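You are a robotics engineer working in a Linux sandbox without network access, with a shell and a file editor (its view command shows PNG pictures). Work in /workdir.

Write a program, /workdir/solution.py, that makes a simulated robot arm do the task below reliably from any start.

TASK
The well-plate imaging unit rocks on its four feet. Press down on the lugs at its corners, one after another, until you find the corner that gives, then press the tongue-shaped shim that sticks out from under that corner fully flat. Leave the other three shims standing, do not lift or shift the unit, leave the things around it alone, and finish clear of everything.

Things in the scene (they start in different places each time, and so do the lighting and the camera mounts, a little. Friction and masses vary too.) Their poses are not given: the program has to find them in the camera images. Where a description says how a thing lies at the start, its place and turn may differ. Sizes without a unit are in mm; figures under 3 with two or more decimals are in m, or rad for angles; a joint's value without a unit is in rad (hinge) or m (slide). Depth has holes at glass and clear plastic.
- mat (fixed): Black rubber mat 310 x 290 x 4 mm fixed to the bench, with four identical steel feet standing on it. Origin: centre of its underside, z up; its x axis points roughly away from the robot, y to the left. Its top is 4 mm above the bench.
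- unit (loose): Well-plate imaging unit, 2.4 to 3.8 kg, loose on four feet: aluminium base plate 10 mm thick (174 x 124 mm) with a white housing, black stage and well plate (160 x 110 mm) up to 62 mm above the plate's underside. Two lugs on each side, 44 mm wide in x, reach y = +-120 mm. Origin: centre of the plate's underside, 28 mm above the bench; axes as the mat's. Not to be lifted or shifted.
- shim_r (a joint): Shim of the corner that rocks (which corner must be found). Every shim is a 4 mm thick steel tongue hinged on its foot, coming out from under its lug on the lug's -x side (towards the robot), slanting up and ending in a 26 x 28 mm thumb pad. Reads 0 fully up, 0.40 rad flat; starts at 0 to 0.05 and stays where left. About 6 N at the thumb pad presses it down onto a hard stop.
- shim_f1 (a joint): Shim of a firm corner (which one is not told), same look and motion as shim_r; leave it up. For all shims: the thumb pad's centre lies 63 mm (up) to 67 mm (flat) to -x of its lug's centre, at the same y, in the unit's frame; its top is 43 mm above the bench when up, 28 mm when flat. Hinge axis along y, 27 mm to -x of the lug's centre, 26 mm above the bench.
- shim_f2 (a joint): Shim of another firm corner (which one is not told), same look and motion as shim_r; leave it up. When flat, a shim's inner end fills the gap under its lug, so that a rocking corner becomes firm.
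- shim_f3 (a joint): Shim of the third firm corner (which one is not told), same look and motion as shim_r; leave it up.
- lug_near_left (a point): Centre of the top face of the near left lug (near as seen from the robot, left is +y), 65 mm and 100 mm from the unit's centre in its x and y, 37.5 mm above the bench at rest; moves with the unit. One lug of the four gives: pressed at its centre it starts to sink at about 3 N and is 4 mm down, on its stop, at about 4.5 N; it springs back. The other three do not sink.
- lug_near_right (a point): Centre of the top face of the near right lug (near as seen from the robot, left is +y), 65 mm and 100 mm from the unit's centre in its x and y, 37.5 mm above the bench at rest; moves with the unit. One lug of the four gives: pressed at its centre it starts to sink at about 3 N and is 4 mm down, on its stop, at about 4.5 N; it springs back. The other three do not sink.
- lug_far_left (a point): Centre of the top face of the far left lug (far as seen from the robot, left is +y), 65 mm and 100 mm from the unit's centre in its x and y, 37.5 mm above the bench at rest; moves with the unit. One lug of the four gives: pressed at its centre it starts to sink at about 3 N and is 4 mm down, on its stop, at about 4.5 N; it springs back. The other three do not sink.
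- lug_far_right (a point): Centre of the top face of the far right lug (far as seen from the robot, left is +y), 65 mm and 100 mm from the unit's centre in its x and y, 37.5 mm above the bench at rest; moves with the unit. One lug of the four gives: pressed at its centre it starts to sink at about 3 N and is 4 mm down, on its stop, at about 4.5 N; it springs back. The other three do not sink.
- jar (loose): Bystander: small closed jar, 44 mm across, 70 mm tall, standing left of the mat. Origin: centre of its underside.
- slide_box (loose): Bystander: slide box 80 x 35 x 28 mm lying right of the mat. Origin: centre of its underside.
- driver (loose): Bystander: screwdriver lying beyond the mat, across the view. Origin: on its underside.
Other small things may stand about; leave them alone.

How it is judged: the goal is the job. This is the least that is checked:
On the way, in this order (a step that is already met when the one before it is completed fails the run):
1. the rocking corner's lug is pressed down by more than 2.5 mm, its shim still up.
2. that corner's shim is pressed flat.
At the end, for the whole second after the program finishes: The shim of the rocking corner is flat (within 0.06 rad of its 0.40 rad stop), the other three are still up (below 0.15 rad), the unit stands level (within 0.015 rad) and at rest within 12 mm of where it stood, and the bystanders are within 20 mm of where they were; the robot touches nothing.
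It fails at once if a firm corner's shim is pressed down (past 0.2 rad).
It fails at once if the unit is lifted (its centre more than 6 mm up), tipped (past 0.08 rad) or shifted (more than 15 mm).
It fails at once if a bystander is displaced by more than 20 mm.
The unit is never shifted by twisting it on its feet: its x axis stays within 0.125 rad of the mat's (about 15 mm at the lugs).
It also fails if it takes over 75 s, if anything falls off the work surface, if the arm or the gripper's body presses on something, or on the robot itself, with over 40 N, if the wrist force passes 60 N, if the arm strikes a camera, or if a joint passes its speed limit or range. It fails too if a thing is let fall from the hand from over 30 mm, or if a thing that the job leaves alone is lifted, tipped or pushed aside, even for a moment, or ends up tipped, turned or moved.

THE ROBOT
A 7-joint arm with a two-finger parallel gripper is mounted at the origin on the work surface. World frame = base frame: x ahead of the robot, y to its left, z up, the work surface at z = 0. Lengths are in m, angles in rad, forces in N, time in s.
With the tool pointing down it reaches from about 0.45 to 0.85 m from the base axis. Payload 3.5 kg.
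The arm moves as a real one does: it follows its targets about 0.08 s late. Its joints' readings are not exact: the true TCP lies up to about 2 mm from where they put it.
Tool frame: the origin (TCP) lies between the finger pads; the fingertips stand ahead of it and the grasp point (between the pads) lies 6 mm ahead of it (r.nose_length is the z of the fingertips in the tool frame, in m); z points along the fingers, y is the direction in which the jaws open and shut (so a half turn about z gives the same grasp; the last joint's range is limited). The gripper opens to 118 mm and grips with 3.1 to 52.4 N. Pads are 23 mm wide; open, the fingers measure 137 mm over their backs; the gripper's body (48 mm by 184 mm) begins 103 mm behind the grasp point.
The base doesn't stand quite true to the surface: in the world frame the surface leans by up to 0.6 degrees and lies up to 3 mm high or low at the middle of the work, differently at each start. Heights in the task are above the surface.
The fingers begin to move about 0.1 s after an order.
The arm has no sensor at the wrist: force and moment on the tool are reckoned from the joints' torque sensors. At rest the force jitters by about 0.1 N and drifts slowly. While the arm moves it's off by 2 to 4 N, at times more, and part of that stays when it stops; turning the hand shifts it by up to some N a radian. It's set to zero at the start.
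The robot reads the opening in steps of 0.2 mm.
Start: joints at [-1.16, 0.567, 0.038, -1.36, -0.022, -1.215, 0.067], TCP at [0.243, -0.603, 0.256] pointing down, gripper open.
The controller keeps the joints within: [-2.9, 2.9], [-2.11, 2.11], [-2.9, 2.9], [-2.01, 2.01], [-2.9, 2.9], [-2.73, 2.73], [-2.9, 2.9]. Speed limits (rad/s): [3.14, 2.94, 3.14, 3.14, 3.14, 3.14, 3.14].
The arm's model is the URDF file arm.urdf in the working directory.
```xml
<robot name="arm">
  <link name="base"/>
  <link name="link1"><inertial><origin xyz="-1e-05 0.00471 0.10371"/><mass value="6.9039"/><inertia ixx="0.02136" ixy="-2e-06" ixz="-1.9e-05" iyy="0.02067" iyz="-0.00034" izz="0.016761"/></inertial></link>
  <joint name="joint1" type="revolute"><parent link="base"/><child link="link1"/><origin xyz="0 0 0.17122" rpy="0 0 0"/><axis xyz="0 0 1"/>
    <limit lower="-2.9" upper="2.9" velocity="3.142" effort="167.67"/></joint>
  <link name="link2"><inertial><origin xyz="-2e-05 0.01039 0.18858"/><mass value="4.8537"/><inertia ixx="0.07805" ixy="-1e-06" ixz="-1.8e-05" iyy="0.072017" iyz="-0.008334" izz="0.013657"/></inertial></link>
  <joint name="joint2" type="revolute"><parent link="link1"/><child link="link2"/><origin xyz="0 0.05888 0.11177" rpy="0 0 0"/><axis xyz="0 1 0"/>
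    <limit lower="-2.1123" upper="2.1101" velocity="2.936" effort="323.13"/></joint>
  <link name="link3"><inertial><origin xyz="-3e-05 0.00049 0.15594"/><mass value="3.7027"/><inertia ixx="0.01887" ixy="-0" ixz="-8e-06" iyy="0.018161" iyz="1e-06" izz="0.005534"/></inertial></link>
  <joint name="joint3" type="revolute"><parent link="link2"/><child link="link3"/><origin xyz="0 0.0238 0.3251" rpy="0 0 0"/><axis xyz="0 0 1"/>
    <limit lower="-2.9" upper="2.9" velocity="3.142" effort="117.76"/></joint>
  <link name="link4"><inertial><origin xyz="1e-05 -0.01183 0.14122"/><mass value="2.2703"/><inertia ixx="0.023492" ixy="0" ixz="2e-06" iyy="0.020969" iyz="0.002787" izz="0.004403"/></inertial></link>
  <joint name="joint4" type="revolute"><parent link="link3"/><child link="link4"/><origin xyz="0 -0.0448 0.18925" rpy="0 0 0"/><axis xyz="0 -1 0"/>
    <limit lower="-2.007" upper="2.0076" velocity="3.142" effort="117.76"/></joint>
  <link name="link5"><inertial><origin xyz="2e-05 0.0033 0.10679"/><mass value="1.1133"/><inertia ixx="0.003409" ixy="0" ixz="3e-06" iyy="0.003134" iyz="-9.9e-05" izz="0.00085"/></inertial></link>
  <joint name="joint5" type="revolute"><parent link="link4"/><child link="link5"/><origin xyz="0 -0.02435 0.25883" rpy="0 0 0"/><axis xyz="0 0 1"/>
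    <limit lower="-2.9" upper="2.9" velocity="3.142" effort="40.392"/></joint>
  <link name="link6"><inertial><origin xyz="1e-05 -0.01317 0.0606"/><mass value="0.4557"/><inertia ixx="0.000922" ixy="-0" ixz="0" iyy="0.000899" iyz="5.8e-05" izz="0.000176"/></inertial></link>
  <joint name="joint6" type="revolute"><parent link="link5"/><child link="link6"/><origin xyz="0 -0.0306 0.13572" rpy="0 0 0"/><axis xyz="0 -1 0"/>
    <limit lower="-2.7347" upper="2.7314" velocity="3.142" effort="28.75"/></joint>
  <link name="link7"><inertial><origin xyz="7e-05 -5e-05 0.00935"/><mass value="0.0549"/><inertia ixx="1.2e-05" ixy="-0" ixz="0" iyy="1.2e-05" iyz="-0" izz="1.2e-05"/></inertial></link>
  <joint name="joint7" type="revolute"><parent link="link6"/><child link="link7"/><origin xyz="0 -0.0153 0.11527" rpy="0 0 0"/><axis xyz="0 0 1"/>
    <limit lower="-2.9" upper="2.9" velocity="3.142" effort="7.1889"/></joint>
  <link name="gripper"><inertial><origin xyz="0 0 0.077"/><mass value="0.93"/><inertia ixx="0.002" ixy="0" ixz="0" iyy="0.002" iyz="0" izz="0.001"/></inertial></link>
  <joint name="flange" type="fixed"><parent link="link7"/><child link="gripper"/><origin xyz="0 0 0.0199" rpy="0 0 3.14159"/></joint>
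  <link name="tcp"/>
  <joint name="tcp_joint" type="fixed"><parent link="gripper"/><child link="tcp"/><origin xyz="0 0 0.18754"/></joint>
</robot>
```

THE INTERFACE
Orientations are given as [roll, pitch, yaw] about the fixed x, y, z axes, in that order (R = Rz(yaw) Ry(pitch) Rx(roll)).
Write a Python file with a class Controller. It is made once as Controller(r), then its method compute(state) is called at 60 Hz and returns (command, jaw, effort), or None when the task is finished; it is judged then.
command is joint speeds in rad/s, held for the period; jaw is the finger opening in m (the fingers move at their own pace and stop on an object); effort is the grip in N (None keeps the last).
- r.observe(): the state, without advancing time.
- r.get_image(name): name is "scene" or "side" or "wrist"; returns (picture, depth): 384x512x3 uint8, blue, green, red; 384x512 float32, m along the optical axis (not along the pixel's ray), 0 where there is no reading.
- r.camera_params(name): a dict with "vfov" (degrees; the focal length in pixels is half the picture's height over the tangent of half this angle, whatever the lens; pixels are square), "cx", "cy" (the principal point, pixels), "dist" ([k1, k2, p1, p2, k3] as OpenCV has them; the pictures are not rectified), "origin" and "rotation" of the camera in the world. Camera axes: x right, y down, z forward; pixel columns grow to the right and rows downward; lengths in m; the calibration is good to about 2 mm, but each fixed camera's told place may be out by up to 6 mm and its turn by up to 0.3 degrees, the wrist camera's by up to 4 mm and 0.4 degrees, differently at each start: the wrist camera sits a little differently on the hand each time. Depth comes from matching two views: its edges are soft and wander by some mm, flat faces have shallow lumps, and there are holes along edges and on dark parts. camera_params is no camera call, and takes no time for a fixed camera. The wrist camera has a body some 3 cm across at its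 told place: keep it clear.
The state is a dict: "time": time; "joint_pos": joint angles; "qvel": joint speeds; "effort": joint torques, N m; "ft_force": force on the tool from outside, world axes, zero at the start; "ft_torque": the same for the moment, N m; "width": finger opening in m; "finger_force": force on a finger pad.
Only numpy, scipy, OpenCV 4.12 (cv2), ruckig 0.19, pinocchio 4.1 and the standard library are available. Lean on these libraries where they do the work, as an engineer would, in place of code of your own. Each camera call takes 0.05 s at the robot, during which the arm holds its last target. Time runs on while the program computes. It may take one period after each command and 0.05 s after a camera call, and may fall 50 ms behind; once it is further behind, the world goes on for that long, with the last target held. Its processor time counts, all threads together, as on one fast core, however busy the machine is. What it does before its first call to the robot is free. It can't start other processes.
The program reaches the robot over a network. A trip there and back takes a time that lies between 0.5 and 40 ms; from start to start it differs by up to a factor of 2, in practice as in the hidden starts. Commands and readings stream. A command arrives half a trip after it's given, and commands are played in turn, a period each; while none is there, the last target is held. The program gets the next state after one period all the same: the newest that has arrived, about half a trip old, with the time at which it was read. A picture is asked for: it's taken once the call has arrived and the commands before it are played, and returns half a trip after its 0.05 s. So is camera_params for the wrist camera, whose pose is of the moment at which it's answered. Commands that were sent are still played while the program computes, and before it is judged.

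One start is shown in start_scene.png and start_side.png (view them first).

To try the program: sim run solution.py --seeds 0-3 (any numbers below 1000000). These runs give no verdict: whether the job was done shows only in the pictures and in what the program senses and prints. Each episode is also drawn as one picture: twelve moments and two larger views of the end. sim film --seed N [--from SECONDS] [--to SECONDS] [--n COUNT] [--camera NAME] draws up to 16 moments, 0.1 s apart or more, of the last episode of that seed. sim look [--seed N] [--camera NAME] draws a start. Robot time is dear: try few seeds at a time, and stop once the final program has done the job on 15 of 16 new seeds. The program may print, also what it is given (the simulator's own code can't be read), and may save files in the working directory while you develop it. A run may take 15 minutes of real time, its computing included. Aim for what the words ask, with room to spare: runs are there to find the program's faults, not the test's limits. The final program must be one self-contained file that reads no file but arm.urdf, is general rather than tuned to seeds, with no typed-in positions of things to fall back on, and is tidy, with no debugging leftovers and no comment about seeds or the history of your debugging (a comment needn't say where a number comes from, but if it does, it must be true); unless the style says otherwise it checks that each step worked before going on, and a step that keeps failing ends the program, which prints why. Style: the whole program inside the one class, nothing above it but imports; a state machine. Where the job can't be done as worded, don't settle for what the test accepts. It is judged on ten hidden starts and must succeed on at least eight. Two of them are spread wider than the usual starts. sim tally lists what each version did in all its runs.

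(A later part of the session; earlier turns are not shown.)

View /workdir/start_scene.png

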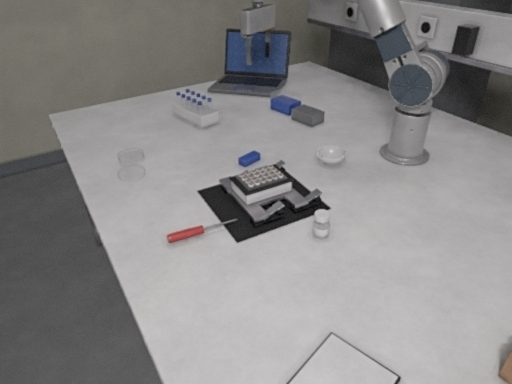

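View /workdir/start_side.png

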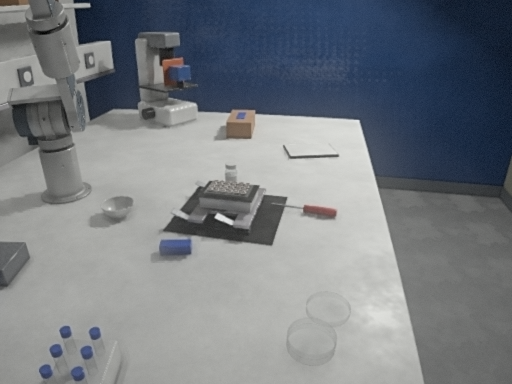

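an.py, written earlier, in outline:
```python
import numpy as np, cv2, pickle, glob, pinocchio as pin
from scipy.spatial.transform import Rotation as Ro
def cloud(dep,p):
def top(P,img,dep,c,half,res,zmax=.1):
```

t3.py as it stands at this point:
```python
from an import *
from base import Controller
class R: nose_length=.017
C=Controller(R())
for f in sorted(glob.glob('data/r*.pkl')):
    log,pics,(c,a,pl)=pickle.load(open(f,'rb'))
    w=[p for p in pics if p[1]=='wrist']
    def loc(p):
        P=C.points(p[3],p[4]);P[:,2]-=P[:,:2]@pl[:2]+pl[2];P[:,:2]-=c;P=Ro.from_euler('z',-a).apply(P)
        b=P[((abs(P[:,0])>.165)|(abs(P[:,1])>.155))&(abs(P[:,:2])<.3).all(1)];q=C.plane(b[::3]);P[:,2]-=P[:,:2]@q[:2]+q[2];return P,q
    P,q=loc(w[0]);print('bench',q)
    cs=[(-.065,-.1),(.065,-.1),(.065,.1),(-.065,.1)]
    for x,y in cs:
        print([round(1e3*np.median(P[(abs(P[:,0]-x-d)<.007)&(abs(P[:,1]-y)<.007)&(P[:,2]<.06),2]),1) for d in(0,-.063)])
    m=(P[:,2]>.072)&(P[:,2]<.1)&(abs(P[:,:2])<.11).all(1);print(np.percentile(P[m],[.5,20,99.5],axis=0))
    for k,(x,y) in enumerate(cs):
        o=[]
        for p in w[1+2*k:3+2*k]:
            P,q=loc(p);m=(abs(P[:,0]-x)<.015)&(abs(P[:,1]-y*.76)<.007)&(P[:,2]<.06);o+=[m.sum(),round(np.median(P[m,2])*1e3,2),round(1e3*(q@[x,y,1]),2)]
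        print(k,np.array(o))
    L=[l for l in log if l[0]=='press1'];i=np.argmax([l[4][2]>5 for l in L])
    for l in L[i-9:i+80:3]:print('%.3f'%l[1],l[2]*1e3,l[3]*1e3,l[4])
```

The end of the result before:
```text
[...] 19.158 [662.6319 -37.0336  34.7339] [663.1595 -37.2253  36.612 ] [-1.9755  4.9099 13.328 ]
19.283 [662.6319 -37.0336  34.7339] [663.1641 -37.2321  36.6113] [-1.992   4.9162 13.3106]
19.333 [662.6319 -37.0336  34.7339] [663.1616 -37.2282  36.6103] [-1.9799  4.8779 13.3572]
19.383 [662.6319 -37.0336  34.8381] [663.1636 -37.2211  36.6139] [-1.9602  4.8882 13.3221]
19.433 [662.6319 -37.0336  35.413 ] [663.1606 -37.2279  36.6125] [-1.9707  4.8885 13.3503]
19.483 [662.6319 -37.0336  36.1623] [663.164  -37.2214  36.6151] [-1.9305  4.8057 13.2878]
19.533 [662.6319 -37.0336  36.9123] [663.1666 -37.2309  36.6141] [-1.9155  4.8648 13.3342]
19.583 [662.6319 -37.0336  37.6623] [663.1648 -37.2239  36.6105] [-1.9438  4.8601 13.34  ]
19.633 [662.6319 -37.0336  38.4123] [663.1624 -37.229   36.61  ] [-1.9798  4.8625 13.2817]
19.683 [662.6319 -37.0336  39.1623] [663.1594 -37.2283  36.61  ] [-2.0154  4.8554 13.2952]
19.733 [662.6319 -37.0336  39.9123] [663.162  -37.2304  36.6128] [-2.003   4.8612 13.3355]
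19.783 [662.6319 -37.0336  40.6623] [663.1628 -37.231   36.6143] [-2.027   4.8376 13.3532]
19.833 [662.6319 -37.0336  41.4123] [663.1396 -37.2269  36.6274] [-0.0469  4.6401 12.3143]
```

```bash
cd /workdir; cat > solution.py <<'E'
import cv2
import numpy as np
import pinocchio as pin
from ruckig import InputParameter, Ruckig, Trajectory
from scipy.spatial.transform import Rotation


class Controller:
    """Finds the corner of the imaging unit that gives and presses its shim flat.

    States: find -> survey -> probe (once per lug) -> flatten -> verify -> finish.
    Each state is a generator that yields one joint-speed command per period and
    returns the next state. The shut fingers do the pressing: force ends each
    press, and the wrist camera's depth tells what the press did.

    Unit frame: x and y from the unit's centre along its axes, z above the bench.
    """

    # The unit, in its own frame.
    MAT_HALF = (0.155, 0.145)
    PLATE_HALF = (0.087, 0.062)
    HOUSING_HALF = (0.080, 0.055)
    LUGS = (("near right", -0.065, -0.100), ("far right", 0.065, -0.100),
            ("far left", 0.065, 0.100), ("near left", -0.065, 0.100))
    LUG_HALF_WIDTH = 0.022
    LUG_REACH = 0.120
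    LUG_TOP = 0.0375
    PAD_HALF = (0.013, 0.014)
    PAD_UP = np.array([-0.063, 0.0, 0.043])    # x and y from the lug's centre
    PAD_FLAT = np.array([-0.067, 0.0, 0.028])

    # Seeing.
    LEVEL_EDGES = (0.021, 0.060, 0.110)   # bench | plate and shims | housing | taller
    MIN_MATCH = 0.3
    BESIDE_FINGERS = 0.024    # a lug is watched this far inboard of its centre
    FIRM_SINK = 0.0012        # a lug that sinks less is firm
    ROCKING_SINK = 0.0025     # a lug that sinks more is the one that gives
    FLAT_TOLERANCE = 0.0012   # of a thumb pad's height
    UP_TOLERANCE = 0.0055

    # Moving.
    DT = 1 / 60
    REACH = (0.45, 0.85)
    WRIST_RADII = (0.52, 0.84)   # keep the elbow off its limit and off full stretch
    WRIST_TO_TIP = 0.34
    TIP_HALF_WIDTH = 0.0115
    VIEW_POINT = np.array([-0.03, 0.0, 0.20])   # of the fingertips, unit frame
    TRAVEL_HEIGHT = 0.125
    SPEED, ACCELERATION, JERK = 0.35, 0.8, 5.0
    TURN_RADIUS = 0.25        # turns the hand's rotation into a path length
    JOINT_SPEED = 2.0
    JOINT_MARGIN = 0.02
    ARRIVAL_TOLERANCE = 0.004

    # Pressing.
    PRESS_SPEED = 0.005
    PRESS_MARGIN = 0.010      # a stroke starts this far above, and may end this far below
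    LUG_SINK = 0.004
    LUG_FORCE = 10.0
    SHIM_FORCE = 14.0
    RETRY_FORCE = 4.0         # added after each failed try
    GRIP = 20.0
    MAX_TRIES = 3
    MAX_ROUNDS = 2

    class StepFailed(Exception):
        """A state's check did not hold."""

    def __init__(self, r):
        self.r = r
        self.model = pin.buildModelFromUrdf("arm.urdf")
        self.data = self.model.createData()
        self.tcp = self.model.getFrameId("tcp")
        self.sensed = None
        self.target = None      # joint angles commanded so far
        self.jaw = 0.0
        self.centre = None      # the unit's place and turn on the bench
        self.yaw = None
        self.bench = None       # z = bench . (x, y, 1)
        self.firm_count = 0     # presses that found a firm lug
        self.failures = 0       # of the present step
        self.state = self.find
        self.running = self.state()

    def compute(self, state):
        self.sensed = state
        if self.target is None:
            self.target = np.array(state["joint_pos"], float)
        while self.state is not None:
            try:
                speeds = next(self.running)
            except StopIteration as done:
                self.failures = 0
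                self.enter(done.value)
            except self.StepFailed as reason:
                self.failures += 1
                again = self.failures < self.MAX_TRIES
                print(f"{self.state.__name__} failed: {reason};",
                      "trying again" if again else "giving up")
                self.enter(self.state if again else self.finish)
            else:
                self.target = self.target + speeds * self.DT
                return speeds, self.jaw, self.GRIP
        return None

    def enter(self, state):
        self.state = state
        self.running = state() if state else None

    @property
    def lug(self):
        """Name, x and y of the lug being worked on."""
        return self.LUGS[self.firm_count % len(self.LUGS)]

    # ---------------------------------------------------------------- states

    def find(self):
        """Search all that the arm can reach ahead of it with the fixed cameras."""
        yield from self.hold(0.05)
        middle, span = np.array([np.mean(self.REACH), 0.0]), np.ptp(self.REACH)
        clouds = []
        for camera in ("scene", "side"):
            points = self.look(camera, middle, span + max(self.MAT_HALF))
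            clouds.append(self.above(points, self.fit_bench(points)))
        self.centre, self.yaw = self.match_unit(
            np.vstack(clouds), middle, span, 0.005, np.radians(np.arange(-80, 81, 4)))
        self.bench = self.fit_bench(points)
        return self.survey

    def survey(self):
        """Refine the unit's pose and the bench's plane from above."""
        yield from self.travel(self.VIEW_POINT)
        points, self.bench = self.look_close()
        self.centre, self.yaw = self.match_unit(
            points, self.centre, 0.03, 0.0015, self.yaw + np.radians(np.arange(-7, 7.1, 0.5)))
        print(f"unit at {self.centre.round(3)} m, turned {self.yaw:.3f} rad")
        return self.probe

    def probe(self):
        """Press one lug and see how far it sinks."""
        name, x, y = self.lug
        top = np.array([x, y, self.LUG_TOP])
        watched = (x, y - np.sign(y) * self.BESIDE_FINGERS)
        lean = self.lean_for(top)
        clearance = self.PRESS_MARGIN + self.TIP_HALF_WIDTH * abs(np.sin(lean))
        yield from self.travel(top + [0, 0, clearance], lean)
        before, = self.heights([watched])
        yield from self.press(top - [0, 0, self.LUG_SINK + self.PRESS_MARGIN], self.LUG_FORCE)
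        after, = self.heights([watched])
        yield from self.rise()

        sink = before - after
        print(f"{name} lug sinks {sink * 1e3:.1f} mm")
        if sink > self.ROCKING_SINK:
            return self.flatten
        if abs(sink) > self.FIRM_SINK:
            raise self.StepFailed(f"cannot tell whether the {name} lug gives")
        self.firm_count += 1
        if self.firm_count == self.MAX_ROUNDS * len(self.LUGS):
            print("no lug gives; giving up")
            return self.finish
        return self.probe

    def flatten(self):
        """Push the thumb pad along the chord of its swing, onto its stop."""
        _, x, y = self.lug
        up, flat = self.PAD_UP + [x, y, 0], self.PAD_FLAT + [x, y, 0]
        along = (flat - up) / np.linalg.norm(flat - up)
        # The slanting pad meets the fingertips' edge before their middle.
        clearance = self.PRESS_MARGIN + self.TIP_HALF_WIDTH / 2
        yield from self.travel(up - clearance * along, self.lean_for(flat))
        yield from self.press(flat + self.PRESS_MARGIN * along, self.SHIM_FORCE)
        yield from self.travel(self.VIEW_POINT)
        height, = self.heights([flat[:2]])
        if height > flat[2] + self.FLAT_TOLERANCE:
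            raise self.StepFailed(f"the thumb pad is still {height * 1e3:.1f} mm high")
        return self.verify

    def verify(self):
        """Check that the other shims still stand and the unit is level and in place."""
        yield from self.hold(0.05)
        lugs = np.array([lug[1:] for lug in self.LUGS])
        tops, pads = self.heights(np.vstack([lugs, lugs + self.PAD_UP[:2]])).reshape(2, -1)
        for lug, height in zip(self.LUGS, pads):
            if lug != self.lug and height < self.PAD_UP[2] - self.UP_TOLERANCE:
                raise self.StepFailed(f"the {lug[0]} shim is not standing")
        if np.ptp(tops) > self.ROCKING_SINK:
            raise self.StepFailed("the unit is not level")
        centre, _ = self.match_unit(self.look_close()[0], self.centre, 0.03, 0.0015, [self.yaw])
        shift = np.linalg.norm(centre - self.centre)
        if shift > self.MAX_SHIFT:
            raise self.StepFailed(f"the unit has shifted {shift * 1e3:.1f} mm")
        print(f"done: the {self.lug[0]} shim is flat; thumb pads at {(pads * 1e3).round(1)} mm, "
              f"lugs at {(tops * 1e3).round(1)} mm, unit shifted {shift * 1e3:.1f} mm")
        return self.finish

    def finish(self):
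        """End clear of everything, with the fingers parted."""
        yield from self.rise()
        self.jaw = 0.02
        yield from self.hold(0.5)
        return None

    # ---------------------------------------------------------------- motion

    def hold(self, seconds):
        for _ in range(round(seconds / self.DT)):
            yield np.zeros(self.model.nv)

    def rise(self):
        """Go straight up to travel height, if below it."""
        tip, rotation = self.tip_pose(self.target)
        if tip[2] < self.TRAVEL_HEIGHT - self.ARRIVAL_TOLERANCE:
            yield from self.move(np.append(tip[:2], self.TRAVEL_HEIGHT), rotation)

    def travel(self, point, lean=0.0):
        """Bring the fingertips up, across and down to a point of the unit frame."""
        goal, rotation = self.to_world(point), self.hand_rotation(lean)
        yield from self.rise()
        yield from self.move(np.append(goal[:2], max(goal[2], self.TRAVEL_HEIGHT)), rotation)
        if np.linalg.norm((self.tip_pose(self.target)[0] - goal)[:2]) > self.ARRIVAL_TOLERANCE:
            raise self.StepFailed("the goal is out of reach")
        yield from self.move(goal, rotation)
        for _ in range(self.MAX_TRIES):
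            yield from self.hold(0.4)
            miss = np.linalg.norm(self.tip_pose(self.sensed["joint_pos"])[0] - goal)
            if miss < self.ARRIVAL_TOLERANCE:
                return
        raise self.StepFailed(f"the hand stopped {miss * 1e3:.1f} mm from its goal")

    def move(self, goal, rotation):
        """Move the fingertips along a straight line in the world, jerk limited."""
        start, start_rotation = self.tip_pose(self.target)
        turn = pin.log3(rotation @ start_rotation.T)
        length = max(np.linalg.norm(goal - start), self.TURN_RADIUS * np.linalg.norm(turn))
        if length < 1e-4:
            return
        path, trajectory = InputParameter(1), Trajectory(1)
        path.current_position, path.target_position = [0.0], [length]
        path.max_velocity = [self.SPEED]
        path.max_acceleration = [self.ACCELERATION]
        path.max_jerk = [self.JERK]
        Ruckig(1).calculate(path, trajectory)
        for t in np.arange(0, trajectory.duration, self.DT) + self.DT:
            share = trajectory.at_time(min(t, trajectory.duration))[0][0] / length
            yield self.speeds_to(start + share * (goal - start),
                                 pin.exp3(share * turn) @ start_rotation)

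    def press(self, limit, force):
        """Creep towards a point of the unit frame until an upward force holds at rest."""
        start, rotation = self.tip_pose(self.target)
        end = self.to_world(limit)
        threshold = self.sensed["ft_force"][2] + force + self.failures * self.RETRY_FORCE
        steps = round(np.linalg.norm(end - start) / (self.PRESS_SPEED * self.DT))
        for point in np.linspace(start, end, steps):
            yield self.speeds_to(point, rotation)
            if self.sensed["ft_force"][2] > threshold:
                yield from self.hold(0.3)
                if self.sensed["ft_force"][2] > threshold:
                    return
        raise self.StepFailed("the fingers met no stop")

    def lean_for(self, point):
        """The least lean of the hand that leaves the wrist within easy reach."""
        for lean in sorted(np.radians(np.arange(-20, 33)), key=abs):
            wrist = self.to_world(point) - self.WRIST_TO_TIP * self.hand_rotation(lean)[:, 2]
            if self.WRIST_RADII[0] < np.linalg.norm(wrist[:2]) < self.WRIST_RADII[1]:
                return lean
        raise self.StepFailed("the corner is out of reach")

    def hand_rotation(self, lean):
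        """Fingers down and square to the unit, the wrist leaning towards the unit's +x."""
        return Rotation.from_euler("xyz", [np.pi, lean, self.yaw]).as_matrix()

    def tip_pose(self, joints):
        pin.framesForwardKinematics(self.model, self.data, np.asarray(joints))
        tool = self.data.oMf[self.tcp]
        return tool.translation + self.r.nose_length * tool.rotation[:, 2], tool.rotation.copy()

    def speeds_to(self, tip, rotation):
        """Joint speeds that bring the fingertips to a nearby pose in one period."""
        tcp = tip - self.r.nose_length * rotation[:, 2]
        joints = self.target
        for _ in range(3):
            jacobian = pin.computeFrameJacobian(
                self.model, self.data, joints, self.tcp, pin.LOCAL_WORLD_ALIGNED)
            jacobian[:, 2] = 0      # joint 3 stays put, which keeps the elbow up
            pin.framesForwardKinematics(self.model, self.data, joints)
            tool = self.data.oMf[self.tcp]
            error = np.r_[tcp - tool.translation, pin.log3(rotation @ tool.rotation.T)]
            step = jacobian.T @ np.linalg.solve(jacobian @ jacobian.T + 1e-5 * np.eye(6), error)
            joints = np.clip(joints + step, self.model.lowerPositionLimit + self.JOINT_MARGIN,
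                             self.model.upperPositionLimit - self.JOINT_MARGIN)
        speeds = (joints - self.target) / self.DT
        return speeds / max(1.0, np.abs(speeds).max() / self.JOINT_SPEED)

    # ---------------------------------------------------------------- vision

    def to_world(self, point):
        x, y, z = Rotation.from_euler("z", self.yaw).apply(point) + np.append(self.centre, 0)
        return np.array([x, y, z + self.bench @ [x, y, 1]])

    def to_unit(self, points):
        """Express x and y in the unit frame, leaving z as it is."""
        return Rotation.from_euler("z", -self.yaw).apply(points - np.append(self.centre, 0))

    @staticmethod
    def inside(points, middle, half):
        """Which points lie in a rectangle, seen from above."""
        return (np.abs(points[..., :2] - middle) < half).all(axis=-1)

    @staticmethod
    def above(points, plane):
        """The points with z measured from a plane."""
        return np.c_[points[:, :2], points[:, 2] - points[:, :2] @ plane[:2] - plane[2]]

    def look(self, camera, middle, half):
        """World points below travel height that a camera sees in a square of the bench."""
        _, depth = self.r.get_image(camera)
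        lens = self.r.camera_params(camera)
        focal = depth.shape[0] / 2 / np.tan(np.radians(lens["vfov"]) / 2)
        matrix = np.array([[focal, 0, lens["cx"]], [0, focal, lens["cy"]], [0, 0, 1]])
        rows, columns = np.nonzero(depth > 0)
        if rows.size == 0:
            raise self.StepFailed(f"no depth from the {camera} camera")
        pixels = np.c_[columns, rows].astype(np.float32)[:, None]
        rays = cv2.undistortPoints(pixels, matrix, np.asarray(lens["dist"], float))[:, 0]
        points = np.c_[rays, np.ones(len(rays))] * depth[rows, columns, None]
        points = Rotation.from_euler("xyz", lens["rotation"]).apply(points) + lens["origin"]
        return points[self.inside(points, middle, half) & (points[:, 2] < self.TRAVEL_HEIGHT)]

    def look_close(self):
        """Wrist-camera points with z above the bench around the mat, and that bench's plane."""
        points = self.look("wrist", self.centre, 2 * max(self.MAT_HALF))
        on_mat = self.inside(self.to_unit(points), 0, np.add(self.MAT_HALF, 0.015))
        bench = self.fit_bench(points[~on_mat])
        return self.above(points, bench), bench

    def fit_bench(self, points):
        """Fit a plane near z = 0, leaving out what stands on it."""
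        points, plane = points[::4], np.zeros(3)
        for band in (0.025, 0.012, 0.006, 0.004):
            near = points[np.abs(self.above(points, plane)[:, 2]) < band]
            if len(near) < 200:
                raise self.StepFailed("the bench is not in view")
            plane = np.linalg.lstsq(np.c_[near[:, :2], np.ones(len(near))], near[:, 2],
                                    rcond=None)[0]
        return plane

    def heights(self, places):
        """Heights above the bench at places of the unit frame, from one wrist picture."""
        points = self.to_unit(self.look_close()[0])
        points = points[np.digitize(points[:, 2], self.LEVEL_EDGES) == 1]
        patches = [points[self.inside(points, place, 0.007), 2] for place in places]
        if min(map(len, patches)) < 20:
            raise self.StepFailed("too little depth on a lug or shim")
        return np.array([np.median(patch) for patch in patches])

    def outline(self, places):
        """The height level that the unit shows at places of its frame."""
        plate = self.inside(places, 0, self.PLATE_HALF)
        shim_length = self.PAD_HALF[0] - self.PAD_UP[0]
        for _, x, y in self.LUGS:
            plate |= self.inside(places, (x, 0), (self.LUG_HALF_WIDTH, self.LUG_REACH))
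            plate |= self.inside(places, (x - shim_length / 2, y),
                                 (shim_length / 2, self.PAD_HALF[1]))
        return plate.astype(np.uint8) + self.inside(places, 0, self.HOUSING_HALF)

    def match_unit(self, points, middle, span, cell, yaws):
        """Place and turn at which the unit's outline best fits a height map of the points."""
        half = round(np.hypot(*self.MAT_HALF) / cell)
        slack = round(span / cell)
        size = 2 * (half + slack) + 1
        cells = np.round((points[:, :2] - middle) / cell).astype(int) + half + slack
        keep = ((cells >= 0) & (cells < size)).all(axis=1)
        levels = np.full((size, size), -1)
        np.maximum.at(levels, tuple(cells[keep].T), np.digitize(points[keep, 2], self.LEVEL_EDGES))
        seen = (levels[..., None] == np.arange(3)).astype(np.float32)

        places = np.dstack(np.mgrid[-half:half + 1, -half:half + 1]) * cell
        outline = self.outline(places)
        reward = np.float32([[0, -1, -1], [-1, 1, 0], [-1, 0, 1]])   # [expected, seen]
        template = reward[outline] * self.inside(places, 0, self.MAT_HALF)[..., None]
        fits = []
        for yaw in yaws:
            turn = cv2.getRotationMatrix2D((half, half), np.degrees(yaw), 1)
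            turned = cv2.warpAffine(template, turn, outline.shape)
            _, score, _, (column, row) = cv2.minMaxLoc(cv2.matchTemplate(seen, turned, cv2.TM_CCORR))
            fits.append((score / np.count_nonzero(outline), row, column, yaw))
        score, row, column, yaw = max(fits)
        if score < self.MIN_MATCH:
            raise self.StepFailed(f"nothing looks like the unit (best match {score:.2f})")
        return middle + (np.array([row, column]) - slack) * cell, yaw
E
sed -i 's/^    UP_TOLERANCE = 0.0055/&\n    MAX_SHIFT = 0.008         # of the unit, between survey and verify/' solution.py
cat > t4.py <<'E'
from an import *
from solution import Controller
import time
class R:
    nose_length=.017
    def get_image(s,n): return s.d[n][2],s.d[n][3]
    def camera_params(s,n): return s.d[n][4]
for f in sorted(glob.glob('data/r*.pkl')):
    log,pics,pose=pickle.load(open(f,'rb'));r=R();r.d={p[1]:p for p in pics[:3]};C=Controller(r)
    q=log[0][6].copy();t=time.process_time()
    while C.state!=C.probe: q=q+C.compute(dict(joint_pos=q))[0]/60
    print(pose,time.process_time()-t)
    for k,(n,x,y) in enumerate(C.LUGS):
        h=[]
        for p in pics[3+2*k:5+2*k]: r.d['wrist']=p;h+=list(C.heights([(x,y*.76)])*1e3)
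        print(n,np.array(h))
# kinematic sweep over a wide range of unit poses
q0=log[0][6].copy()
for cx in(.48,.52,.62,.74,.78):
  for cy in(-.2,0,.2):
    for a in(-.6,0,.6):
        C=Controller(r);C.centre=np.array([cx,cy]);C.yaw=a;C.bench=np.zeros(3);C.target=q0.copy();Q=[];V=[];Ls=[]
        def run(g):
            for v in g: C.target=C.target+v/60;C.sensed=dict(joint_pos=C.target);Q.append(C.target);V.append(abs(v).max())
        try:
            run(C.travel(C.VIEW_POINT))
            for n,x,y in C.LUGS+C.LUGS[:1]:
                p=np.array([x,y,.03]);run(C.travel(p,C.lean_for(p)))
            for n,x,y in C.LUGS:
                p=C.PAD_FLAT+[x,y,0];Ls.append(C.lean_for(p));run(C.travel(p-[.003,0,.01],Ls[-1]));run(C.travel(C.VIEW_POINT))
            e=''
        except C.StepFailed as x:e=x
        Q=np.array(Q);print(cx,cy,a,'q4 %.2f %.2f q6 %.2f v %.2f lean %.2f'%(Q[:,3].min(),Q[:,3].max(),Q[:,5].max(),max(V),max(Ls+[0])),e)
E
python3 t4.py
```

```text
unit at [0.563 0.042] m, turned -0.218 rad
(array([0.563, 0.042]), np.float64(-0.20943951023931956), array([-0.0023,  0.014 ,  0.0057])) 1.2896603969999998
near right [37.4885 37.2753]
far right [37.2202 37.123 ]
far left [37.2986 33.65  ]
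near left [37.5186 37.2302]
unit at [0.579 0.048] m, turned 0.201 rad
(array([0.579, 0.048]), np.float64(0.2007128639793479), array([-0.0128,  0.0044,  0.0105])) 1.384260609
near right [37.2273 37.1781]
far right [37.2995 37.2582]
far left [37.4655 37.3129]
near left [37.2731 33.8748]
0.48 -0.2 -0.6 q4 -1.96 -1.36 q6 -0.59 v 0.71 lean 0.44 
0.48 -0.2 0 q4 -1.97 -1.36 q6 -0.61 v 0.74 lean 0.51 
0.48 -0.2 0.6 q4 -1.99 -1.36 q6 -0.67 v 0.89 lean 0.00 the hand stopped 8.4 mm from its goal
0.48 0 -0.6 q4 -1.99 -1.36 q6 -0.66 v 0.90 lean 0.00 the corner is out of reach
0.48 0 0 q4 -1.99 -1.36 q6 -0.63 v 0.82 lean 0.51 
0.48 0 0.6 q4 -1.99 -1.36 q6 -0.58 v 0.84 lean 0.31 the corner is out of reach
0.48 0.2 -0.6 q4 -1.99 -1.36 q6 -0.67 v 1.30 lean 0.00 the corner is out of reach
0.48 0.2 0 q4 -1.99 -1.36 q6 -0.61 v 0.91 lean 0.51 
0.48 0.2 0.6 q4 -1.99 -1.36 q6 -0.59 v 0.89 lean 0.44 
0.52 -0.2 -0.6 q4 -1.95 -1.36 q6 -0.58 v 0.71 lean 0.33 
0.52 -0.2 0 q4 -1.96 -1.36 q6 -0.56 v 0.71 lean 0.38 
0.52 -0.2 0.6 q4 -1.99 -1.36 q6 -0.58 v 1.02 lean 0.19 the corner is out of reach
0.52 0 -0.6 q4 -1.94 -1.36 q6 -0.60 v 0.97 lean 0.00 the corner is out of reach
0.52 0 0 q4 -1.96 -1.36 q6 -0.56 v 0.77 lean 0.38 
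0.52 0 0.6 q4 -1.97 -1.36 q6 -0.60 v 0.92 lean 0.17 the corner is out of reach
0.52 0.2 -0.6 q4 -1.99 -1.36 q6 -0.58 v 1.02 lean 0.00 the corner is out of reach
0.52 0.2 0 q4 -1.99 -1.36 q6 -0.56 v 0.85 lean 0.38 
0.52 0.2 0.6 q4 -1.99 -1.36 q6 -0.58 v 0.84 lean 0.33 
0.62 -0.2 -0.6 q4 -1.94 -1.15 q6 -0.62 v 0.84 lean 0.07 
0.62 -0.2 0 q4 -1.95 -1.15 q6 -0.62 v 0.84 lean 0.07 
0.62 -0.2 0.6 q4 -1.97 -1.05 q6 -0.60 v 0.91 lean 0.14 
0.62 0 -0.6 q4 -1.94 -1.21 q6 -0.62 v 0.69 lean 0.23 
0.62 0 0 q4 -1.95 -1.35 q6 -0.62 v 0.81 lean 0.07 
0.62 0 0.6 q4 -1.97 -1.21 q6 -0.61 v 0.69 lean 0.23 
0.62 0.2 -0.6 q4 -1.93 -1.05 q6 -0.60 v 0.91 lean 0.14 
0.62 0.2 0 q4 -1.95 -1.15 q6 -0.62 v 0.84 lean 0.07 
0.62 0.2 0.6 q4 -1.95 -1.15 q6 -0.62 v 0.84 lean 0.07 
0.74 -0.2 -0.6 q4 -1.69 -0.71 q6 -0.70 v 1.04 lean 0.00 
0.74 -0.2 0 q4 -1.68 -0.70 q6 -0.71 v 1.08 lean 0.00 
0.74 -0.2 0.6 q4 -1.71 -0.68 q6 -0.69 v 1.08 lean 0.00 
0.74 0 -0.6 q4 -1.80 -0.71 q6 -0.64 v 1.01 lean 0.00 
0.74 0 0 q4 -1.68 -0.85 q6 -0.71 v 1.08 lean 0.00 
0.74 0 0.6 q4 -1.80 -0.70 q6 -0.64 v 1.01 lean 0.00 
0.74 0.2 -0.6 q4 -1.78 -0.72 q6 -0.69 v 1.08 lean 0.00 
0.74 0.2 0 q4 -1.78 -0.71 q6 -0.71 v 1.08 lean 0.00 
0.74 0.2 0.6 q4 -1.76 -0.70 q6 -0.70 v 1.04 lean 0.00 
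0.78 -0.2 -0.6 q4 -1.58 -0.71 q6 -0.77 v 1.13 lean 0.00 
0.78 -0.2 0 q4 -1.56 -0.69 q6 -0.78 v 1.13 lean 0.00 
0.78 -0.2 0.6 q4 -1.45 -0.69 q6 -1.16 v 0.71 lean 0.00 the corner is out of reach
0.78 0 -0.6 q4 -1.68 -0.70 q6 -0.71 v 1.09 lean 0.00 
0.78 0 0 q4 -1.61 -0.69 q6 -0.78 v 1.13 lean 0.00 
0.78 0 0.6 q4 -1.68 -0.70 q6 -0.71 v 1.09 lean 0.00 
0.78 0.2 -0.6 q4 -1.74 -0.88 q6 -0.87 v 1.00 lean 0.00 the corner is out of reach
0.78 0.2 0 q4 -1.74 -0.69 q6 -0.78 v 1.12 lean 0.00 
0.78 0.2 0.6 q4 -1.73 -0.69 q6 -0.77 v 1.13 lean 0.00
```

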